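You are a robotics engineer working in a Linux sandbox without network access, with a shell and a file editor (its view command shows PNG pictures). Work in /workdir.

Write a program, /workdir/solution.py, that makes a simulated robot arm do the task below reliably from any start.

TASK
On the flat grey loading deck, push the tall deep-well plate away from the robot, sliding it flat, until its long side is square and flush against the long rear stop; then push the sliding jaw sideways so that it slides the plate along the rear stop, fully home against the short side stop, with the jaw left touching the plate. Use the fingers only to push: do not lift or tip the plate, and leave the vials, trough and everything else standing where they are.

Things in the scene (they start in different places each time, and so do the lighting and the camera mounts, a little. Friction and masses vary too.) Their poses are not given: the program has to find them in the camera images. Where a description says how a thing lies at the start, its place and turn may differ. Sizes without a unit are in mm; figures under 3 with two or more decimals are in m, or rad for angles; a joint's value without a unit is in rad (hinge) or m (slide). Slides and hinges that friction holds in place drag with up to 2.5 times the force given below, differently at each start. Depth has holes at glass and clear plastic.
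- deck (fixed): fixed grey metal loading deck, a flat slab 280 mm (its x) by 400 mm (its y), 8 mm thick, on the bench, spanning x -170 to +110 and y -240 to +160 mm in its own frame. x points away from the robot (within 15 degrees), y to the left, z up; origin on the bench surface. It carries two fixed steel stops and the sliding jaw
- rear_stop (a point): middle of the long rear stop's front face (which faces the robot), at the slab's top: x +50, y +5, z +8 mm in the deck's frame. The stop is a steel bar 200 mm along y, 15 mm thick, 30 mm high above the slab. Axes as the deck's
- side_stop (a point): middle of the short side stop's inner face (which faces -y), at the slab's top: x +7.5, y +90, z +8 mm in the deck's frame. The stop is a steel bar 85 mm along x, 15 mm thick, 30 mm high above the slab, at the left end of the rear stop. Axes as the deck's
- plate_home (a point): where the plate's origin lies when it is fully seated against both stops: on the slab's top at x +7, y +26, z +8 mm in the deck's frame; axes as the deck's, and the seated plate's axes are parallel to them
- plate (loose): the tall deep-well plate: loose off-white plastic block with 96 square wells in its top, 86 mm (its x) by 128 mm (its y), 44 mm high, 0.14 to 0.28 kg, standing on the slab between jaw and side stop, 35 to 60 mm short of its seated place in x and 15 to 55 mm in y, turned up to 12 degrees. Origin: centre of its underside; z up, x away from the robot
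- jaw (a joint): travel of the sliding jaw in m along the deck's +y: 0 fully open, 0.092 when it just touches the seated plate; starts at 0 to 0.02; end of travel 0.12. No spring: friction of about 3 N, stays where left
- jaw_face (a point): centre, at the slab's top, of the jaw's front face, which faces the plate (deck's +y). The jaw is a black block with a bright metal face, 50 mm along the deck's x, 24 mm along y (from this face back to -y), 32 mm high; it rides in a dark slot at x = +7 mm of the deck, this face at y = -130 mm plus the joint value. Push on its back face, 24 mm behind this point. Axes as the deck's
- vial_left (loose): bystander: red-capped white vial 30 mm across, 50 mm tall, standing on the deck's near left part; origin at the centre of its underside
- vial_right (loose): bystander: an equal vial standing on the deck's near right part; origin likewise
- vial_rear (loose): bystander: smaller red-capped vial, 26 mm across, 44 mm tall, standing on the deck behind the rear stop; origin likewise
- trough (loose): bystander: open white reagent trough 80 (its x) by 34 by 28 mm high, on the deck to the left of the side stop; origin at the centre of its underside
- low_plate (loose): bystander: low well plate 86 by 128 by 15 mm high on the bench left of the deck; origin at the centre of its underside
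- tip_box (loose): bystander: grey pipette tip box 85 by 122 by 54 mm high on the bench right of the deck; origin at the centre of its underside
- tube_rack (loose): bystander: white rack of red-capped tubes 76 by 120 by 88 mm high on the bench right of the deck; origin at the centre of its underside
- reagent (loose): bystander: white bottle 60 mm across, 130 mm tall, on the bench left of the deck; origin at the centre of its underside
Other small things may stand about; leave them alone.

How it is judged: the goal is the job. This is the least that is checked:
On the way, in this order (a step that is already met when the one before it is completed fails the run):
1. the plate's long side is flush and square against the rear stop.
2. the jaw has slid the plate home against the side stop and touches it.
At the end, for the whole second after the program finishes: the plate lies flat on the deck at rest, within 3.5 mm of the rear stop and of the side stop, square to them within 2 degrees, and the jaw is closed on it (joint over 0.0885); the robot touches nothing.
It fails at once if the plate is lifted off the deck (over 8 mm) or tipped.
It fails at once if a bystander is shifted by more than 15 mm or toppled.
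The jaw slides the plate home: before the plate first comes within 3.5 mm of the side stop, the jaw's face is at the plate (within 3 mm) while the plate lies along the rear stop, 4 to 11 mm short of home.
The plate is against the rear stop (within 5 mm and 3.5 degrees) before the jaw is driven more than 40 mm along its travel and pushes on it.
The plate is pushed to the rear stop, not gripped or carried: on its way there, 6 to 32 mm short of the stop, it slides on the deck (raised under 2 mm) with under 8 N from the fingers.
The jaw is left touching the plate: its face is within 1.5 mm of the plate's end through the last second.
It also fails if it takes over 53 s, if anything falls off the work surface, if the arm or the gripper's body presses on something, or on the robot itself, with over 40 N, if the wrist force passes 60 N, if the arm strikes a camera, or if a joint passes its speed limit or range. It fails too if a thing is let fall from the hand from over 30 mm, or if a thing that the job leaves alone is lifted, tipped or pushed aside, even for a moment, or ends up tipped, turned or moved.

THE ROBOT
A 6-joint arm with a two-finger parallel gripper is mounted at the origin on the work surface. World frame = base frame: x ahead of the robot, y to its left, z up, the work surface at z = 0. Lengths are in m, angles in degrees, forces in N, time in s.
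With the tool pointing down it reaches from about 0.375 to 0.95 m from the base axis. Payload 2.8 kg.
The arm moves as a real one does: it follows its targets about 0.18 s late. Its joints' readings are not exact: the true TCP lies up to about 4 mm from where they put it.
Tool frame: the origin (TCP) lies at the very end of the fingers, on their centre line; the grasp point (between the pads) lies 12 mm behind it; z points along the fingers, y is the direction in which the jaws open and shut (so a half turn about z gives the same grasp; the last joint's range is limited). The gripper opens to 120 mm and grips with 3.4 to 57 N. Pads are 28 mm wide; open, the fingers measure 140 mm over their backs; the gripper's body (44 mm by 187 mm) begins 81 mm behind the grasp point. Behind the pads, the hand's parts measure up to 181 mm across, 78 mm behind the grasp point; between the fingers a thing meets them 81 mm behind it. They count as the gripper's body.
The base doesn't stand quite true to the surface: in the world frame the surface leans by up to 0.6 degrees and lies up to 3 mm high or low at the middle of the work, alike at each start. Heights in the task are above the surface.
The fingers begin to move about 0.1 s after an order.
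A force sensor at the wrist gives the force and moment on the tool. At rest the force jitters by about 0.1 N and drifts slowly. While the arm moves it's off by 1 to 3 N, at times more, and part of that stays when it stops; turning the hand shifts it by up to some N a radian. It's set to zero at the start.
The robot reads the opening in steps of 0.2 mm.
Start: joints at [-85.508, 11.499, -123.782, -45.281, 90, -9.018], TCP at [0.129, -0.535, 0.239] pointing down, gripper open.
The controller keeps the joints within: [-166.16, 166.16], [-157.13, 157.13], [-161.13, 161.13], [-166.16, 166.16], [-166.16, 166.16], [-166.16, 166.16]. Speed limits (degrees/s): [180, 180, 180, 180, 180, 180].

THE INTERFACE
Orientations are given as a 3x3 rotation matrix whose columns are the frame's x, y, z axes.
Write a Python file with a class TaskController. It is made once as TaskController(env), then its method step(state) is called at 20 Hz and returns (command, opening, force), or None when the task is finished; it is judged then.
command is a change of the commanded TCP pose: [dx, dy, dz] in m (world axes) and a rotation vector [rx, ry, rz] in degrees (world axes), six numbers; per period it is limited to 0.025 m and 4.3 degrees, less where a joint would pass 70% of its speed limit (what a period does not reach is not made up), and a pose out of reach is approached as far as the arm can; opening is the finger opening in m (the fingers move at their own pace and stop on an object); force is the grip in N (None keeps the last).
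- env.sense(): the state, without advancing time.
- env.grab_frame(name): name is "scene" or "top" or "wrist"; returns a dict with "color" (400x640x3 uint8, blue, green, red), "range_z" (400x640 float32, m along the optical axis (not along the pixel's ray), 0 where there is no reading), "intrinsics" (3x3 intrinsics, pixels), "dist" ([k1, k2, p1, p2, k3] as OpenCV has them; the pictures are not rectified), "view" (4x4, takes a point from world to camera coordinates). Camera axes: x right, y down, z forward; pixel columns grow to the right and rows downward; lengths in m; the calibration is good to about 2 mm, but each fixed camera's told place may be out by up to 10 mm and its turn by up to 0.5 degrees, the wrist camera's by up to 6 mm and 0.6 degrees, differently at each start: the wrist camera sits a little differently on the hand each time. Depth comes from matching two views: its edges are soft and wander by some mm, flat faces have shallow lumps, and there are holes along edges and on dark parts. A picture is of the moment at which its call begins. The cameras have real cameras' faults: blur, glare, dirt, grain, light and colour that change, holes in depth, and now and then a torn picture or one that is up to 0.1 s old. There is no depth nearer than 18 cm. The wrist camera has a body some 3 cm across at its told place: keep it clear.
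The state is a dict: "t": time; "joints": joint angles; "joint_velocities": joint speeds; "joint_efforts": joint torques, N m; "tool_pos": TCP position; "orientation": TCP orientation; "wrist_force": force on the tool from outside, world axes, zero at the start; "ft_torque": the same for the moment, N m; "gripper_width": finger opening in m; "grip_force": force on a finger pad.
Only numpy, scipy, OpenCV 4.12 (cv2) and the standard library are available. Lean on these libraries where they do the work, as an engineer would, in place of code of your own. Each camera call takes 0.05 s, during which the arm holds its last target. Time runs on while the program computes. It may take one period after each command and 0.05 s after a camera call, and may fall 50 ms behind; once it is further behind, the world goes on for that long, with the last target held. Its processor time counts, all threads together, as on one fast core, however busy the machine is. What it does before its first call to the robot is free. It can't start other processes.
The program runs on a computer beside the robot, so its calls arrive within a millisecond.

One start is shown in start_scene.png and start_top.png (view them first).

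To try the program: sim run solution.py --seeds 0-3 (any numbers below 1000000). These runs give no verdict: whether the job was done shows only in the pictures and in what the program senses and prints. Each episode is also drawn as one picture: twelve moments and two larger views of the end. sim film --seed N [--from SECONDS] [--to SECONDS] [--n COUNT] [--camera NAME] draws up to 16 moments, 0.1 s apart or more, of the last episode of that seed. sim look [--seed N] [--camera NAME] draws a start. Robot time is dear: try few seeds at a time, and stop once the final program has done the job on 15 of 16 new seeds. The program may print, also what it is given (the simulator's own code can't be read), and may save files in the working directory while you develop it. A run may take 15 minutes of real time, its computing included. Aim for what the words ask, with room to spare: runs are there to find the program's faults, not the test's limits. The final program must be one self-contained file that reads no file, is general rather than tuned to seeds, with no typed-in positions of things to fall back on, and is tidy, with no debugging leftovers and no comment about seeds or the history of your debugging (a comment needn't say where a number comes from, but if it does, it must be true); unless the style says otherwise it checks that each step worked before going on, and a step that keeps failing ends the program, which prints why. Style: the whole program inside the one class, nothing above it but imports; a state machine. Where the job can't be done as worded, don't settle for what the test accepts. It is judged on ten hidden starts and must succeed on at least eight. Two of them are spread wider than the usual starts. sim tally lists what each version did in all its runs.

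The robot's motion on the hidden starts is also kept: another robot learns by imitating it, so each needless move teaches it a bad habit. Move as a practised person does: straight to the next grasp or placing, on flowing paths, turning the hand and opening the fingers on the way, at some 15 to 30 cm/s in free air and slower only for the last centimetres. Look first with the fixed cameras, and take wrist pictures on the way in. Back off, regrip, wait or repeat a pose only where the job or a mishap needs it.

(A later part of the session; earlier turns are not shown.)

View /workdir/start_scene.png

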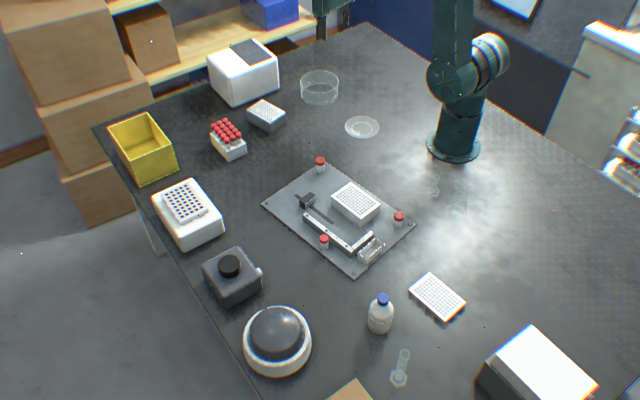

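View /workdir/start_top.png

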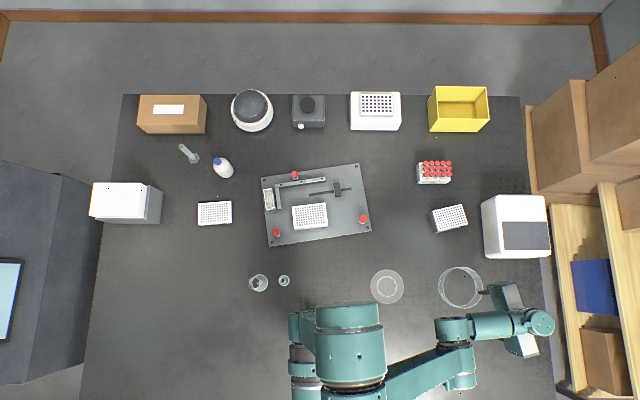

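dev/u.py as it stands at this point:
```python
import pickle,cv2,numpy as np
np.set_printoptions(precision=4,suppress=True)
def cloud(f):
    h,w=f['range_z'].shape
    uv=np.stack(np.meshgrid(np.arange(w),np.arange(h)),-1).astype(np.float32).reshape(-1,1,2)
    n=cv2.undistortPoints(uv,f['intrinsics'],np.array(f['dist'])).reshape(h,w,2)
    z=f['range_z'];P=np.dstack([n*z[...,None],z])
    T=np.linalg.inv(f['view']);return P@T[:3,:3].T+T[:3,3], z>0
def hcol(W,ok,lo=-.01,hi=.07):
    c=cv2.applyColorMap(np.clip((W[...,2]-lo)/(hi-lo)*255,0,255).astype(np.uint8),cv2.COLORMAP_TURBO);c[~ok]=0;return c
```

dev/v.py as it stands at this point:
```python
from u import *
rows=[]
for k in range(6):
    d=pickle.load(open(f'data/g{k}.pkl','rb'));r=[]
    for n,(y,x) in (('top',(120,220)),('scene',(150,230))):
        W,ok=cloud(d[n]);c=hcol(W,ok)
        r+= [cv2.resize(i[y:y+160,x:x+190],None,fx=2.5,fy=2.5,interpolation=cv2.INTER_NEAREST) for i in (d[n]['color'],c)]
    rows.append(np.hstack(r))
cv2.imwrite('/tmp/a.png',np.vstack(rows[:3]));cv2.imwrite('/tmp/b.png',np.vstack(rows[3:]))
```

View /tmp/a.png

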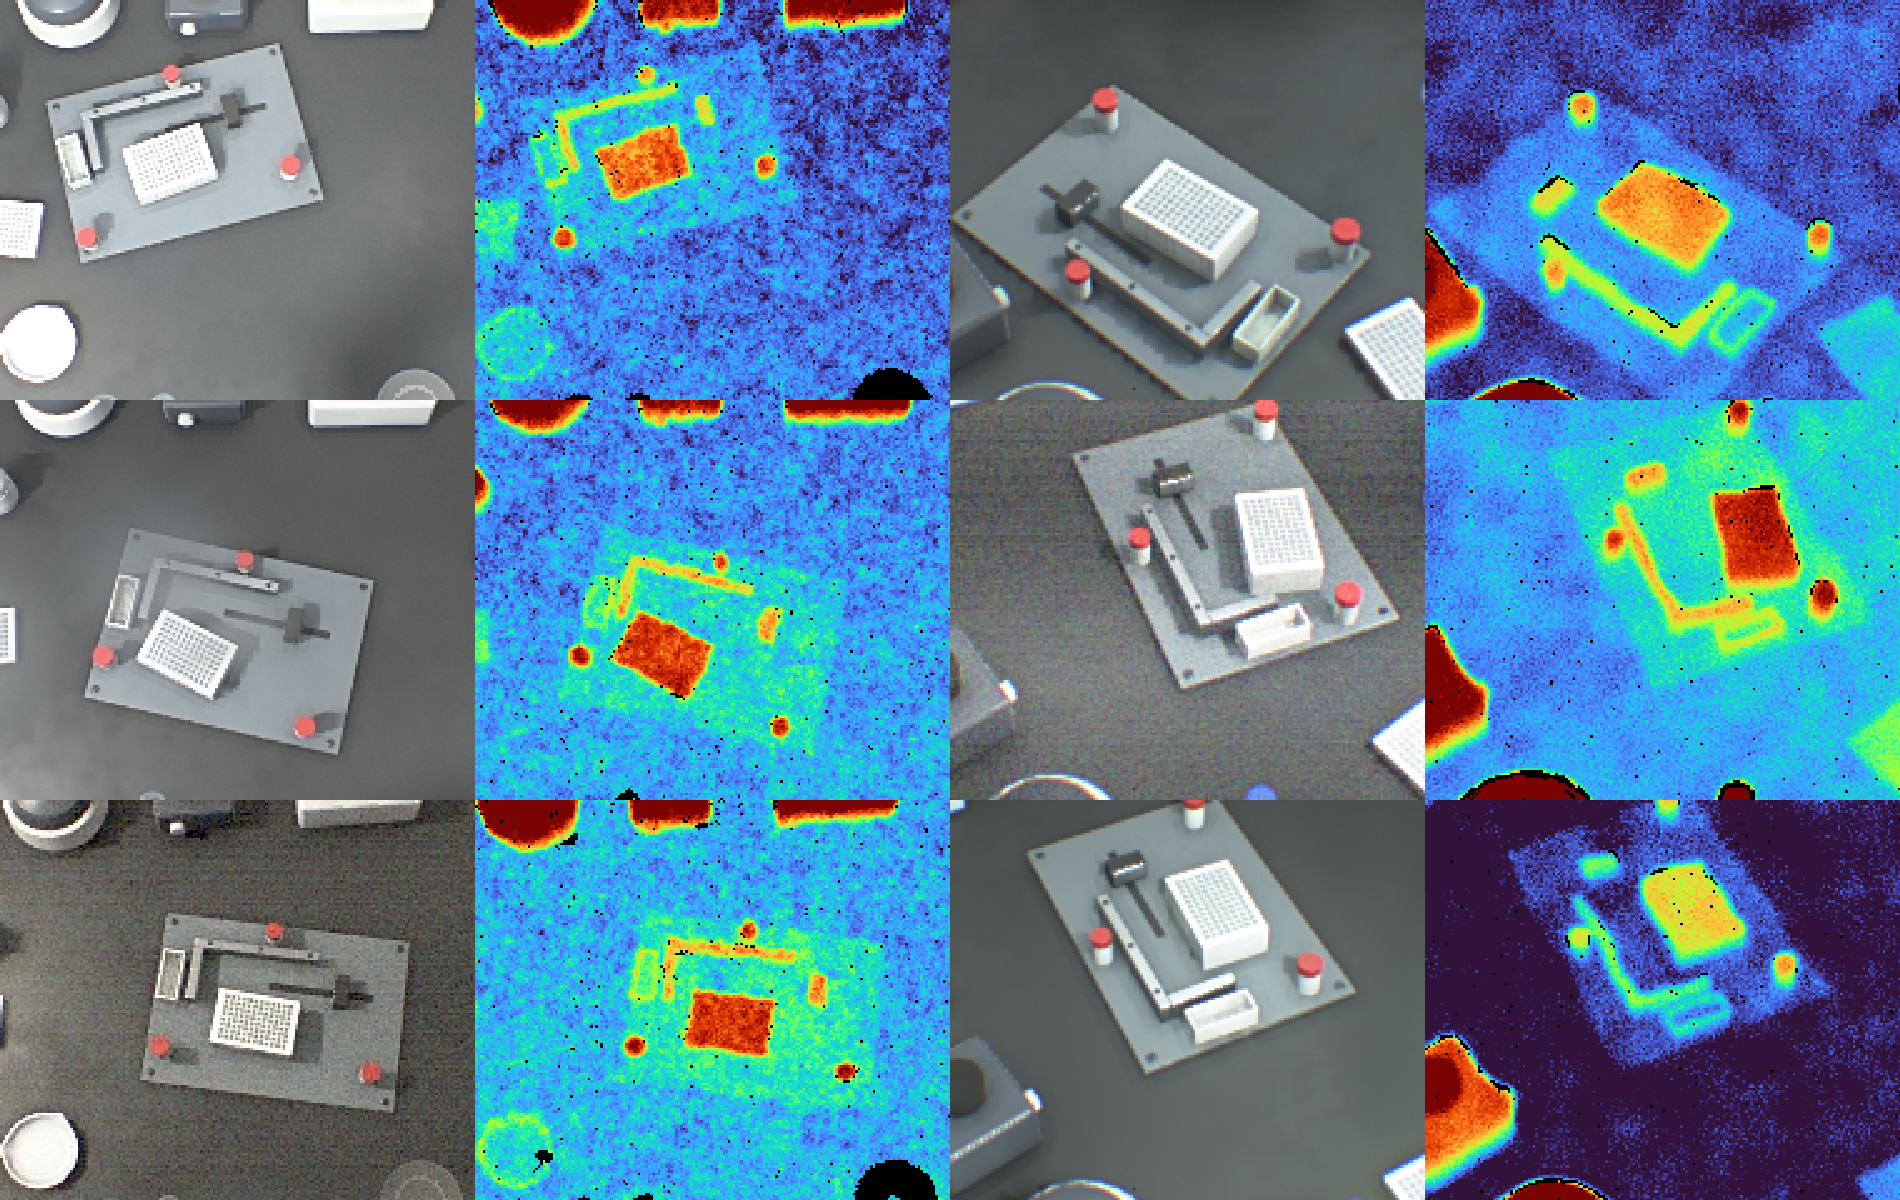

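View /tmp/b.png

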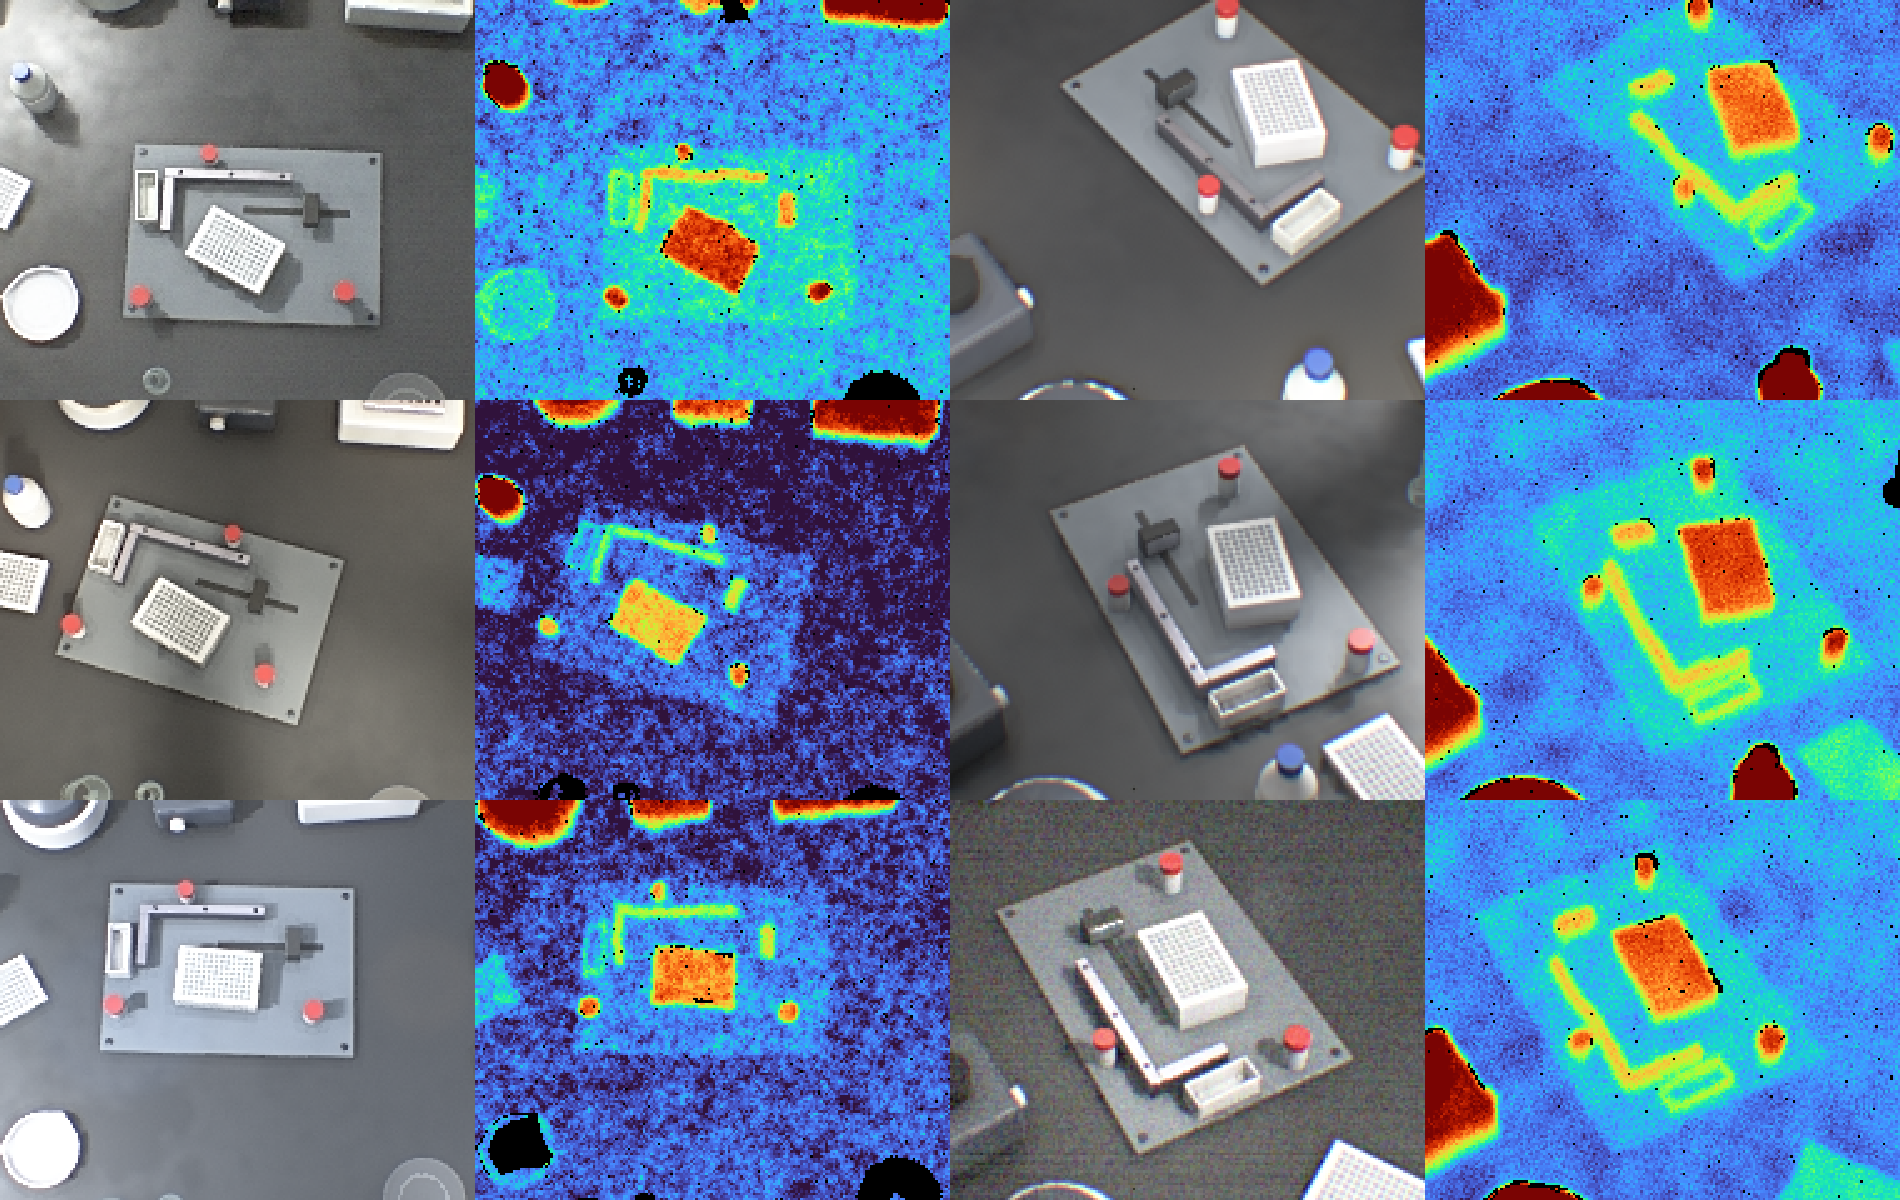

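```bash
cd /workdir; cat > dev/p0.py <<'E'
import numpy as np, cv2
def rot(a): return np.array([[np.cos(a),-np.sin(a)],[np.sin(a),np.cos(a)]])
def cloud(f):
    h,w=f['range_z'].shape
    uv=np.stack(np.meshgrid(np.arange(w),np.arange(h)),-1).astype(np.float32).reshape(-1,1,2)
    n=cv2.undistortPoints(uv,f['intrinsics'],np.array(f['dist'])).reshape(h,w,2)
    z=f['range_z'];P=np.dstack([n*z[...,None],z])
    T=np.linalg.inv(f['view']);return P@T[:3,:3].T+T[:3,3], z>0
def sd(p,b):
    return np.maximum(np.abs(p[...,0]-b[0])-b[2]/2,np.abs(p[...,1]-b[1])-b[3]/2)
def coarse(f):
    W,ok=cloud(f);P=W[ok]
    P=P[(P[:,0]>.3)&(P[:,0]<1.)&(abs(P[:,1])<.5)]
    A=np.c_[P[:,:2],np.ones(len(P))];c=np.array([0,0,np.median(P[abs(P[:,2])<.04,2])])
    for t in (.012,.008,.006):
        m=abs(P[:,2]-A@c)<t;c=np.linalg.lstsq(A[m],P[m,2],rcond=None)[0]
    h=P[:,2]-A@c;C=.004
    ij=((P[:,:2]-[.3,-.5])/C).astype(int);sh=(176,251);idx=ij[:,0]*sh[1]+ij[:,1]
    def grid(v): return np.bincount(idx,v,sh[0]*sh[1]).reshape(sh).astype(np.float32)
    n=cv2.GaussianBlur(grid(np.ones(len(P))),(0,0),.6)+.05
    def ev(m): return cv2.GaussianBlur(grid(m*1.),(0,0),.6)/n
    def search(E,boxes,angs,R):
        g=np.stack(np.meshgrid(*[np.arange(-R,R+1)*C]*2,indexing='ij'),-1);best=(-9,)
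        for a in angs:
            d=np.min([sd(g@rot(a),b) for b in boxes],0)
            i=d<0;o=(d>.003)&(d<.015)
            s=cv2.filter2D(E,-1,(i/i.sum()-o/o.sum()).astype(np.float32),borderType=cv2.BORDER_CONSTANT)
            k=np.unravel_index(s.argmax(),sh)
            if s[k]>best[0]:best=(s[k],.3+(k[0]+.5)*C,-.5+(k[1]+.5)*C,a)
        return np.array(best)
    D=search(ev((h>.024)&(h<.046)),[(.0575,.005,.015,.2),(.0075,.0975,.085,.015)],np.radians(np.arange(-26,27,2)),40)
    Q=search(ev((h>.04)&(h<.064)),[(0,0,.086,.128)],D[3]+np.radians(np.arange(-44,45,2)),25)
    return D,Q,c
if __name__=='__main__':
    import pickle
    np.set_printoptions(precision=3,suppress=True)
    for k in range(6):
        d=pickle.load(open(f'data/g{k}.pkl','rb'))
        for n in('top','scene'):
            D,Q,c=coarse(d[n]);print(k,n,D[:3],np.degrees(D[3]).round(),Q[0].round(2),((Q[1:3]-D[1:3])@rot(D[3])-[.007,.026])*1e3,np.degrees(Q[3]-D[3]).round(),c)
E
python3 dev/p0.py
```

```text
0 top [0.703 0.646 0.158] 12.0 0.84 [-59.773 -43.408] 6.0 [-0.008  0.008  0.006]
0 scene [0.698 0.658 0.142] 12.0 0.85 [-63.685 -42.577] 6.0 [-0.005  0.005 -0.001]
1 top [0.68  0.526 0.042] -16.0 0.87 [-82.289 -10.138] -14.0 [-0.012  0.001  0.013]
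1 scene [0.637 0.506 0.042] -14.0 0.8 [-81.689  -7.52 ] -12.0 [-0.015  0.005  0.017]
2 top [ 0.696  0.57  -0.026] -10.0 0.84 [-71.417 -29.235] -2.0 [-0.005  0.001  0.013]
2 scene [ 0.636  0.554 -0.018] -14.0 0.83 [-70.067 -37.602] 0.0 [-0.008  0.006 -0.007]
3 top [0.677 0.498 0.034] 2.0 0.85 [-71.519 -39.757] -28.0 [-0.013 -0.004  0.014]
3 scene [0.65  0.498 0.038] 2.0 0.82 [-71.38  -35.759] -28.0 [-0.009 -0.004  0.007]
4 top [0.673 0.562 0.114] -12.0 0.84 [-75.763 -48.795] -14.0 [-0.011  0.001 -0.002]
4 scene [0.714 0.558 0.11 ] -12.0 0.86 [-75.763 -48.795] -14.0 [-0.012 -0.     0.013]
5 top [0.689 0.63  0.05 ] -6.0 0.85 [-64.581 -52.162] -4.0 [-0.008 -0.     0.001]
5 scene [0.666 0.626 0.042] -6.0 0.82 [-60.603 -51.744] -2.0 [-0.011 -0.005  0.011]
```

```bash
cd /workdir; (sed -n '1,/^if __name__/p' dev/p0.py | head -n -1; cat <<'E'
import pickle
from scipy.spatial.transform import Rotation as Ro
def prof(t,T,r):
    def I(u):
        u=max(u,0)
        return r*((u/r)**3-(u/r)**4/2) if u<r else u-r/2
    t=min(max(t,0),T)
    return (I(t)-I(t-(T-r)))/(T-r)
class TaskController:
    def __init__(s, env):
        s.env=env;s.mv=None;s.log=[];s.fr=[];s.n=0
    def step(s, st):
        if s.mv is None:
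            s.top=s.env.grab_frame('top');s.scene=s.env.grab_frame('scene')
            D,Q,c=coarse(s.top);s.D,s.Q=D,Q
            st=s.env.sense();t=st['t'];print('t',t,D,Q)
            R=st['orientation'];s.p0=np.r_[st['tool_pos'],np.arctan2(R[1,0],R[0,0])];s.cmd=s.p0.copy()
            g=np.r_[Q[1:3]+rot(Q[3])@[-.075,0],s.p0[2],Q[3]]
            d=g-s.p0;T=np.linalg.norm(d[:2])/.28+.7
            s.mv=[(t,T,.7,d),(t+T-1.,1.7,.6,np.array([0,0,.085-s.p0[2],0]))];s.T=t+T
        t=st['t'];s.log.append(st);s.n+=1
        if t>s.T-.9 and s.n%2==0:
            a=s.env.sense();f=s.env.grab_frame('wrist');s.fr.append((a,f));t=s.env.sense()['t']
        if t>s.T+1.4:
            pickle.dump(dict(log=s.log,fr=s.fr,top=s.top,scene=s.scene,D=s.D,Q=s.Q,cmd=s.cmd),open('/workdir/data/a%d.pkl'%(s.D[1]*1000),'wb'))
            print(s.cmd,st['tool_pos'],st['orientation'],st['wrist_force'],st['joints'])
            return None
        p=s.p0+sum(d*prof(t+.05-t0,T,r) for t0,T,r,d in s.mv)
        d=p-s.cmd;d*=min(1,.024/(np.linalg.norm(d[:3])+1e-9),.072/(abs(d[3])+1e-9));s.cmd+=d
        return np.r_[d[:3],0,0,np.degrees(d[3])],.08,20
E
) > dev/appr.py; sim run dev/appr.py --seeds 0-3; ls data pics
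```

```text
seed 0: ran (6.98 s, 0.93 s of it while the program computed)
  peaks (forces smoothed over 0.04 s; joint_speed as a share of its limit): {'wrist_N': 1.95, 'joint_speed': 0.29}
  printed:
    t 1.0333 [ 0.67962658  0.526       0.042      -0.27925268] [ 0.87020797  0.458       0.078      -0.52359878]
    [ 0.39304809  0.1155      0.085      -0.52359878] [0.39326435 0.1146064  0.08605892] [[ 8.66335371e-01 -4.99462573e-01  4.03587903e-04]
     [-4.99462642e-01 -8.66335421e-01  8.42691861e-05]
     [ 3.07553192e-04 -2.74582457e-04 -9.99999915e-01]] [-0.74493357 -0.1153151   0.09640213] [   4.09319468   29.45088374 -151.44755928  -90.92185257   90.00316539
       34.0576495 ]
seed 1: ran (7.12 s, 0.87 s of it while the program computed)
  peaks (forces smoothed over 0.04 s; joint_speed as a share of its limit): {'wrist_N': 1.64, 'joint_speed': 0.23}
  printed:
    t 0.9667 [0.70311135 0.646      0.158      0.20943951] [0.83565611 0.598      0.13       0.31415927]
    [0.52667076 0.10682373 0.085      0.31415927] [0.5268542  0.10586694 0.08602432] [[ 9.50944596e-01  3.09361158e-01  2.20589146e-04]
     [ 3.09361158e-01 -9.50944621e-01  3.67655966e-05]
     [ 2.21141909e-04  3.32796681e-05 -9.99999975e-01]] [-0.23839385  0.94669389  0.15322874] [   2.12734024   33.1518756  -130.94797891  -74.11256282   90.0016359
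      -15.89339494]
seed 2: ran (6.6 s, 0.85 s of it while the program computed)
  peaks (forces smoothed over 0.04 s; joint_speed as a share of its limit): {'wrist_N': 1.62, 'joint_speed': 0.25}
  printed:
    t 0.95 [ 0.69587445  0.57       -0.026      -0.17453293] [ 0.84300441  0.506      -0.018      -0.20943951]
    [ 0.43263893 -0.00240662  0.085      -0.20943951] [ 0.43288943 -0.00339963  0.08605147] [[ 9.78254789e-01 -2.07406522e-01  3.19978086e-04]
     [-2.07406512e-01 -9.78254841e-01 -6.66535849e-05]
     [ 3.26844500e-04 -1.16135007e-06 -9.99999947e-01]] [0.06233546 0.16259142 0.1597489 ] [-1.19395950e+01  2.95495895e+01 -1.47749269e+02 -8.73175850e+01
      9.00000565e+01  3.08160400e-02]
seed 3: ran (6.65 s, 0.8 s of it while the program computed)
  peaks (forces smoothed over 0.04 s; joint_speed as a share of its limit): {'wrist_N': 1.9, 'joint_speed': 0.33}
  printed:
    t 0.9 [0.67656714 0.498      0.034      0.03490659] [ 0.85309726  0.434       0.018      -0.45378561]
    [ 0.36659045  0.05087784  0.085      -0.45378561] [0.36685122 0.04986205 0.08604265] [[ 8.99006301e-01 -4.37935541e-01  3.63585604e-04]
     [-4.37935552e-01 -8.99006368e-01 -5.46362588e-05]
     [ 3.50792933e-04 -1.10108721e-04 -9.99999932e-01]] [-0.17239948 -0.02951698 -0.37293487] [  -5.7277804    30.47395585 -157.73056071  -98.2255569    89.99896427
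       20.24445526]
seed 0 drawn, picture: /workdir/pics/film_10_0.png
seed 1 drawn, picture: /workdir/pics/film_10_1.png
seed 2 drawn, picture: /workdir/pics/film_10_2.png
seed 3 drawn, picture: /workdir/pics/film_10_3.png
4 run
data:
a498.pkl
a526.pkl
a570.pkl
a646.pkl
g0.pkl
g1.pkl
g2.pkl
g3.pkl
g4.pkl
g5.pkl

pics:
film_10_0.png
film_10_1.png
film_10_2.png
film_10_3.png
```

View /workdir/pics/film_10_3.png

```bash
cd /workdir; cat > dev/v.py <<'E'
from u import *
rows=[]
for k in (498,526,570,646):
    d=pickle.load(open(f'data/a{k}.pkl','rb'));r=[]
    for a,f in d['fr']:
        T=np.eye(4);T[:3,:3]=a['orientation'];T[:3,3]=a['tool_pos']
        if k==498:print(round(a['t'],2),a['tool_pos'],(np.linalg.inv(T)@np.linalg.inv(f['view']))[:3,3])
    for i in (2,6):
        f=d['fr'][i][1];W,ok=cloud(f);r+=[f['color'],hcol(W,ok)]
    rows.append(np.hstack(r))
cv2.imwrite('/tmp/a.png',cv2.resize(np.vstack(rows),None,fx=.78,fy=.78))
E
python3 dev/v.py
```

View /tmp/a.png

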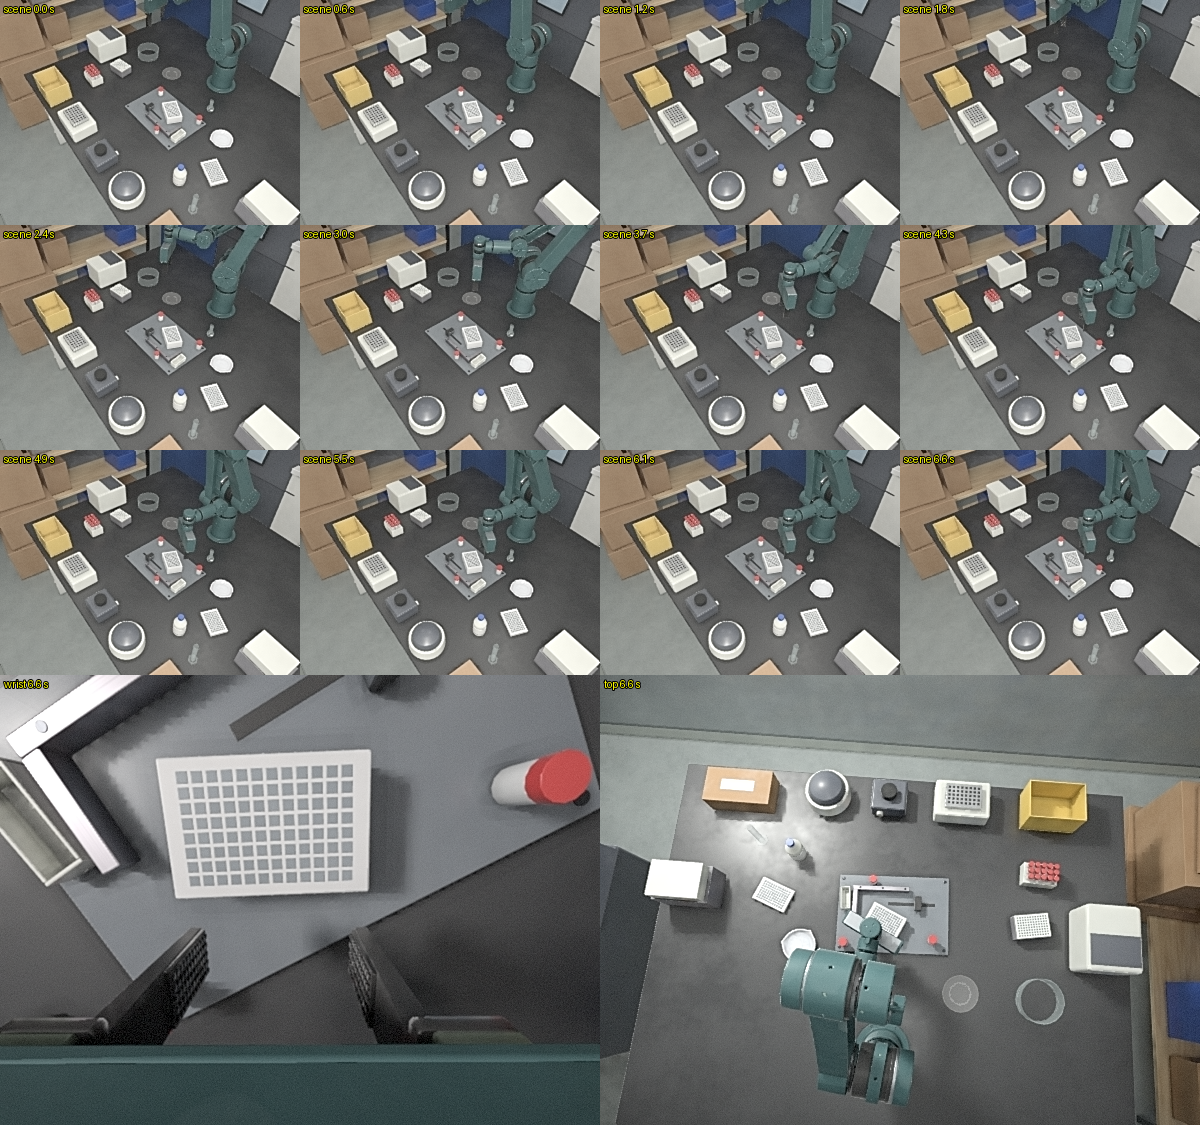

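```text
3.05 [ 0.3031 -0.116   0.2424] [ 0.0741  0.0121 -0.1624]
3.2 [ 0.3155 -0.0798  0.2406] [ 0.0741  0.0121 -0.1624]
3.35 [ 0.3309 -0.0433  0.2341] [ 0.0741  0.0121 -0.1625]
3.5 [ 0.3471 -0.0074  0.2215] [ 0.0741  0.0121 -0.1624]
3.65 [0.3588 0.022  0.2019] [ 0.0741  0.0121 -0.1625]
3.8 [0.3662 0.0399 0.1812] [ 0.0741  0.0121 -0.1624]
3.95 [0.3696 0.0473 0.1603] [ 0.0742  0.0121 -0.1625]
4.1 [0.371  0.0489 0.1394] [ 0.0741  0.0121 -0.1624]
4.25 [0.3716 0.0491 0.1191] [ 0.0741  0.0121 -0.1625]
4.4 [0.3718 0.049  0.1029] [ 0.0741  0.0121 -0.1624]
4.55 [0.3719 0.049  0.0937] [ 0.0741  0.0121 -0.1624]
4.7 [0.3698 0.0492 0.0891] [ 0.0741  0.0121 -0.1624]
4.85 [0.3683 0.0497 0.0874] [ 0.0741  0.0121 -0.1625]
5.0 [0.3675 0.0498 0.0866] [ 0.0742  0.0121 -0.1624]
5.15 [0.3671 0.0499 0.0862] [ 0.0741  0.0121 -0.1624]
5.3 [0.3669 0.0499 0.086 ] [ 0.0741  0.0121 -0.1624]
```

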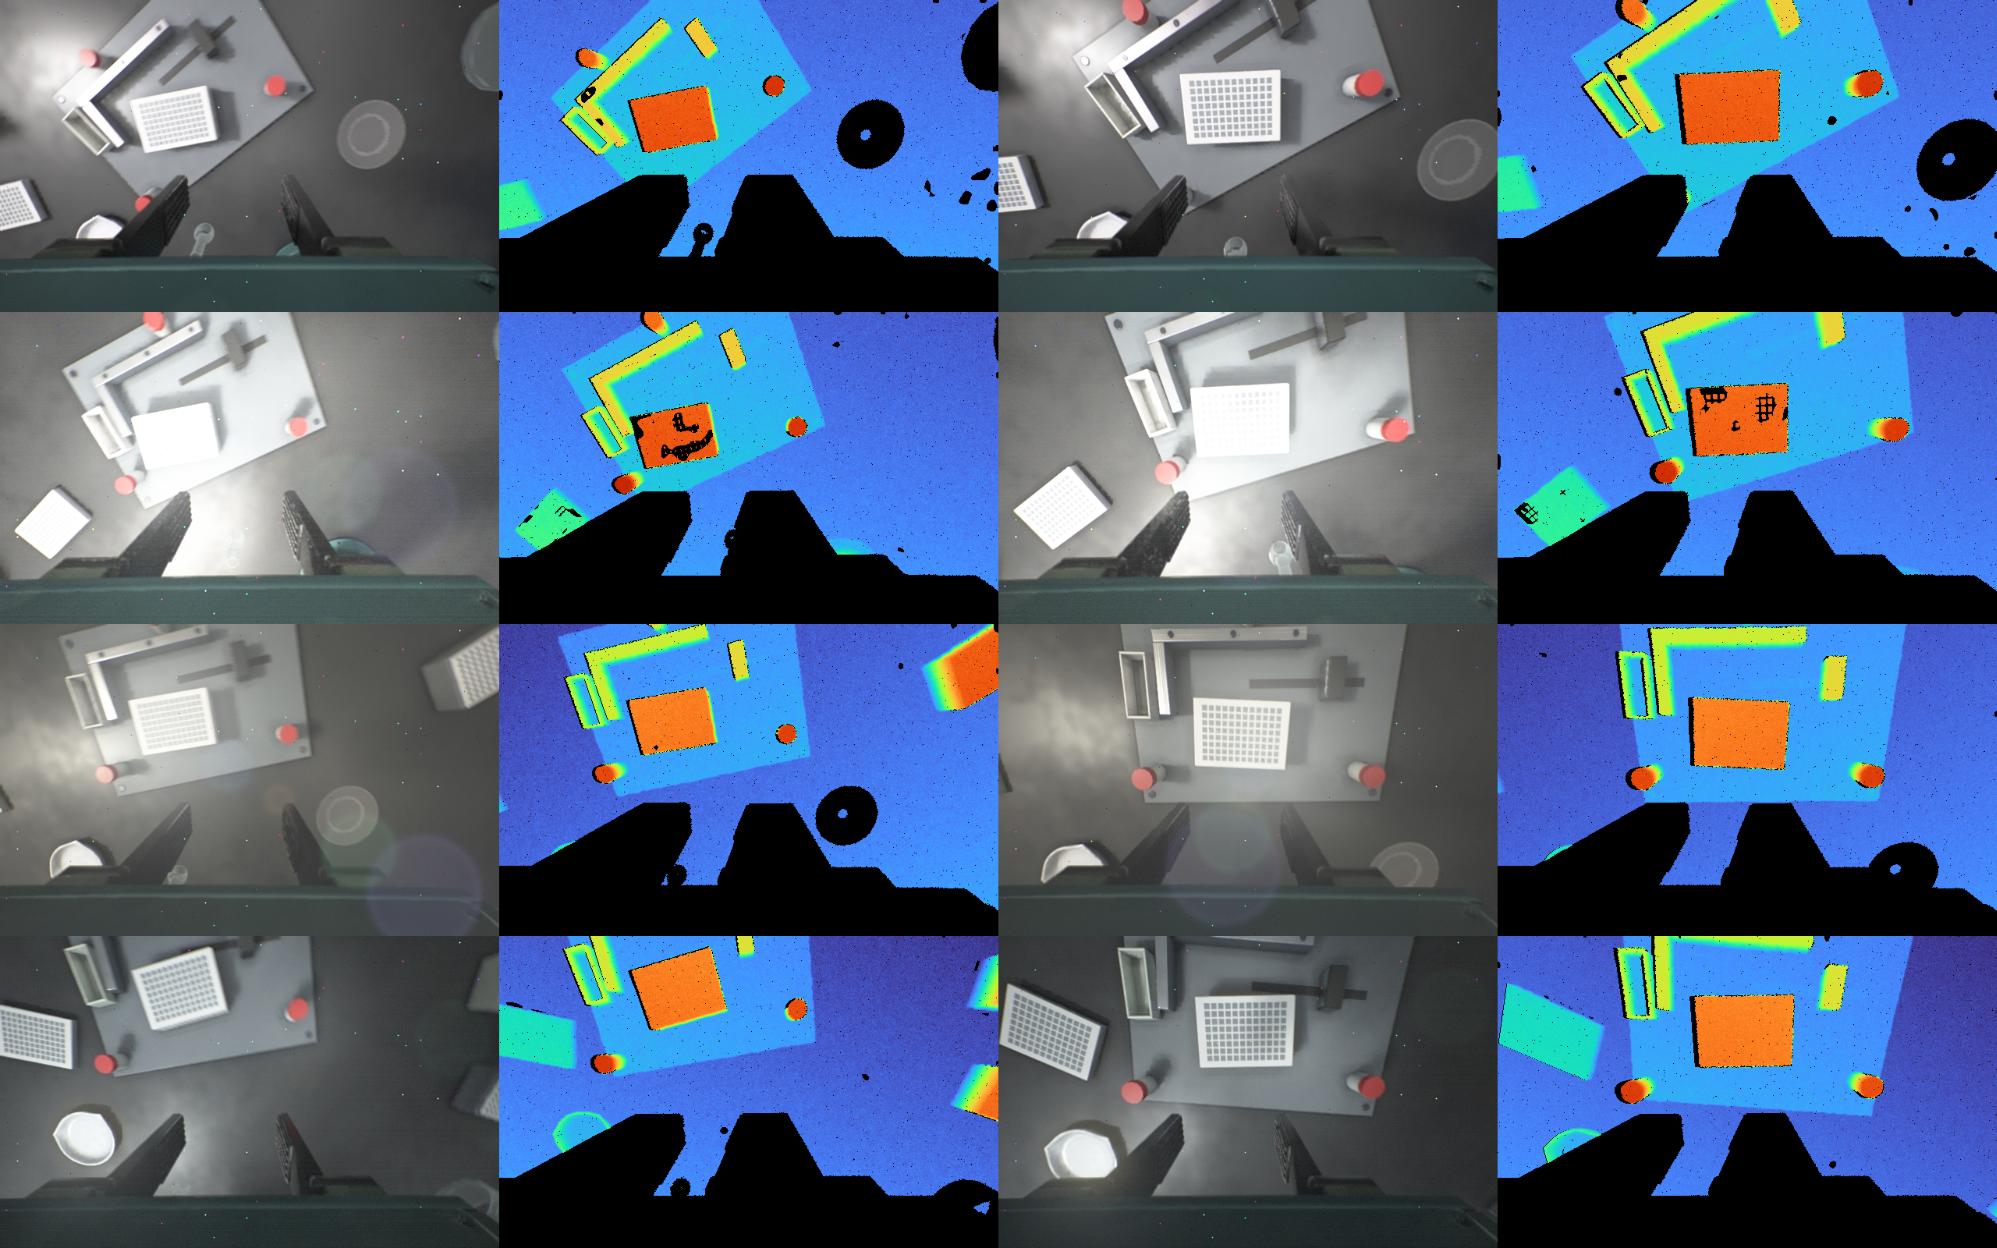

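```bash
cd /workdir; cat > dev/kin.py <<'E'
from u import *
from scipy.optimize import least_squares
J=[];P=[]
for k in (498,526,570,646):
    d=pickle.load(open(f'data/a{k}.pkl','rb'))
    J+=[s['joints'] for s in d['log']];P+=[s['tool_pos'] for s in d['log']]
    if k==498:
        for s in d['log'][::4]:print(round(s['t'],2),s['tool_pos'],s['wrist_force'].round(1),s['joints'].round(1),s['gripper_width'])
J=np.radians(J);P=np.array(P)
u=P[:,0]*np.cos(J[:,0])+P[:,1]*np.sin(J[:,0]);v=-P[:,0]*np.sin(J[:,0])+P[:,1]*np.cos(J[:,0])
print(v.mean(),v.std())
def fk(x,J):
    a=J[:,1];b=a-J[:,2];c=b+J[:,3]
    return x[0]*np.sin(a)+x[1]*np.sin(b)+x[2]*np.sin(c)+x[3]*np.cos(c), x[4]+x[0]*np.cos(a)+x[1]*np.cos(b)+x[2]*np.cos(c)-x[3]*np.sin(c)
r=least_squares(lambda x:np.r_[fk(x,J)[0]-u,fk(x,J)[1]-P[:,2]],[.4,.4,.1,.3,.2]);print(r.x,abs(r.fun).max())
x=r.x
for lim in (161.13,159):
  D=np.sqrt(x[0]**2+x[1]**2+2*x[0]*x[1]*np.cos(np.radians(lim)))
  for z in (.02,.05,.085,.15,.24):
    dz=z+x[3]-x[4];print(lim,z,np.hypot(np.sqrt(max(D*D-dz*dz,0))+x[2],v.mean()))
E
python3 dev/kin.py
```

```text
0.9 [ 0.1284 -0.5337  0.2376] [-0.1  0.1  0.1] [ -85.5   11.5 -123.8  -45.    90.    -9. ] 0.119992
1.1 [ 0.1284 -0.5336  0.2376] [ 0.1 -0.1  0.1] [ -85.5   11.5 -123.8  -45.    90.    -9. ] 0.102396
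1.3 [ 0.13   -0.531   0.2411] [-0.3 -1.2  0.3] [ -85.3   10.8 -124.3  -45.3   90.    -9.2] 0.080348
1.5 [ 0.1405 -0.5048  0.2392] [-0.9 -0.7 -1.2] [ -83.9    8.3 -127.7  -46.    90.   -10. ] 0.079924
1.7 [ 0.1582 -0.4628  0.2398] [ 0.4 -0.3  1.1] [ -81.3    3.9 -132.8  -46.7   90.   -11. ] 0.079924
1.9 [ 0.1791 -0.4125  0.2403] [-0.1 -1.1 -1.5] [ -77.6   -1.6 -138.4  -46.9   90.   -11.6] 0.079924
2.1 [ 0.2011 -0.3631  0.2427] [-1.3 -0.6  0.7] [ -73.    -7.3 -143.3  -46.8   90.   -11.7] 0.079924
2.3 [ 0.2225 -0.311   0.2426] [ 1.2 -0.6 -0.3] [ -67.4  -12.9 -147.4  -45.2   90.   -10.6] 0.079924
2.5 [ 0.2441 -0.259   0.2426] [-0.4 -1.2 -0.4] [ -60.7  -18.2 -150.5  -43.1   90.    -8.4] 0.079924
2.7 [ 0.2656 -0.2071  0.2426] [ 0.4  0.3 -1.5] [ -52.8  -22.4 -152.5  -40.9   90.    -4.9] 0.079924
2.9 [ 0.2871 -0.1551  0.2425] [-1.   0.  -1.5] [ -43.7  -25.  -153.6  -39.5   90.    -0.3] 0.079924
3.15 [ 0.3121 -0.0898  0.2416] [-0.   2.2 -0. ] [ -31.5  -25.2 -153.8  -39.4   90.1    6.3] 0.079924
3.45 [ 0.3436 -0.0182  0.2271] [ 0.1  1.9 -0. ] [ -17.6  -17.6 -153.7  -47.2   90.1   13.9] 0.079924
3.75 [0.365  0.0354 0.1878] [ 0.2  1.1 -0.7] [  -8.1   -3.4 -154.5  -62.    90.    18.9] 0.079924
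4.05 [0.3712 0.0485 0.1457] [-0.1 -0.3 -0.5] [  -5.9   10.5 -156.2  -77.5   90.    20. ] 0.079924
4.35 [0.372  0.049  0.1072] [-0.3 -0.6 -1.5] [  -5.8   23.7 -157.3  -91.6   90.    20.1] 0.079924
4.65 [0.3707 0.0491 0.0903] [-0.2  0.1 -0.2] [  -5.8   29.5 -157.5  -97.6   90.    20.1] 0.079924
4.95 [0.3677 0.0498 0.0868] [-0.6  0.1 -0.1] [  -5.7   30.4 -157.7  -98.2   90.    20.2] 0.079924
5.25 [0.3669 0.0498 0.0861] [-0.1 -0.  -0.3] [  -5.7   30.5 -157.7  -98.2   90.    20.2] 0.079924
0.08622949788672468 7.021735429091133e-05
[0.4193 0.369  0.1999 0.2401 0.3299] 1.4500215253510085e-07
161.13 0.02 0.33093746535711693
161.13 0.05 0.3435436053917137
161.13 0.085 0.3491233234366371
161.13 0.15 0.33587369703227704
161.13 0.24 0.2177510588736255
159 0.02 0.3458399573081861
159 0.05 0.357158767356661
159 0.085 0.36223548369170744
159 0.15 0.3502449502755606
159 0.24 0.23902897586434096
```

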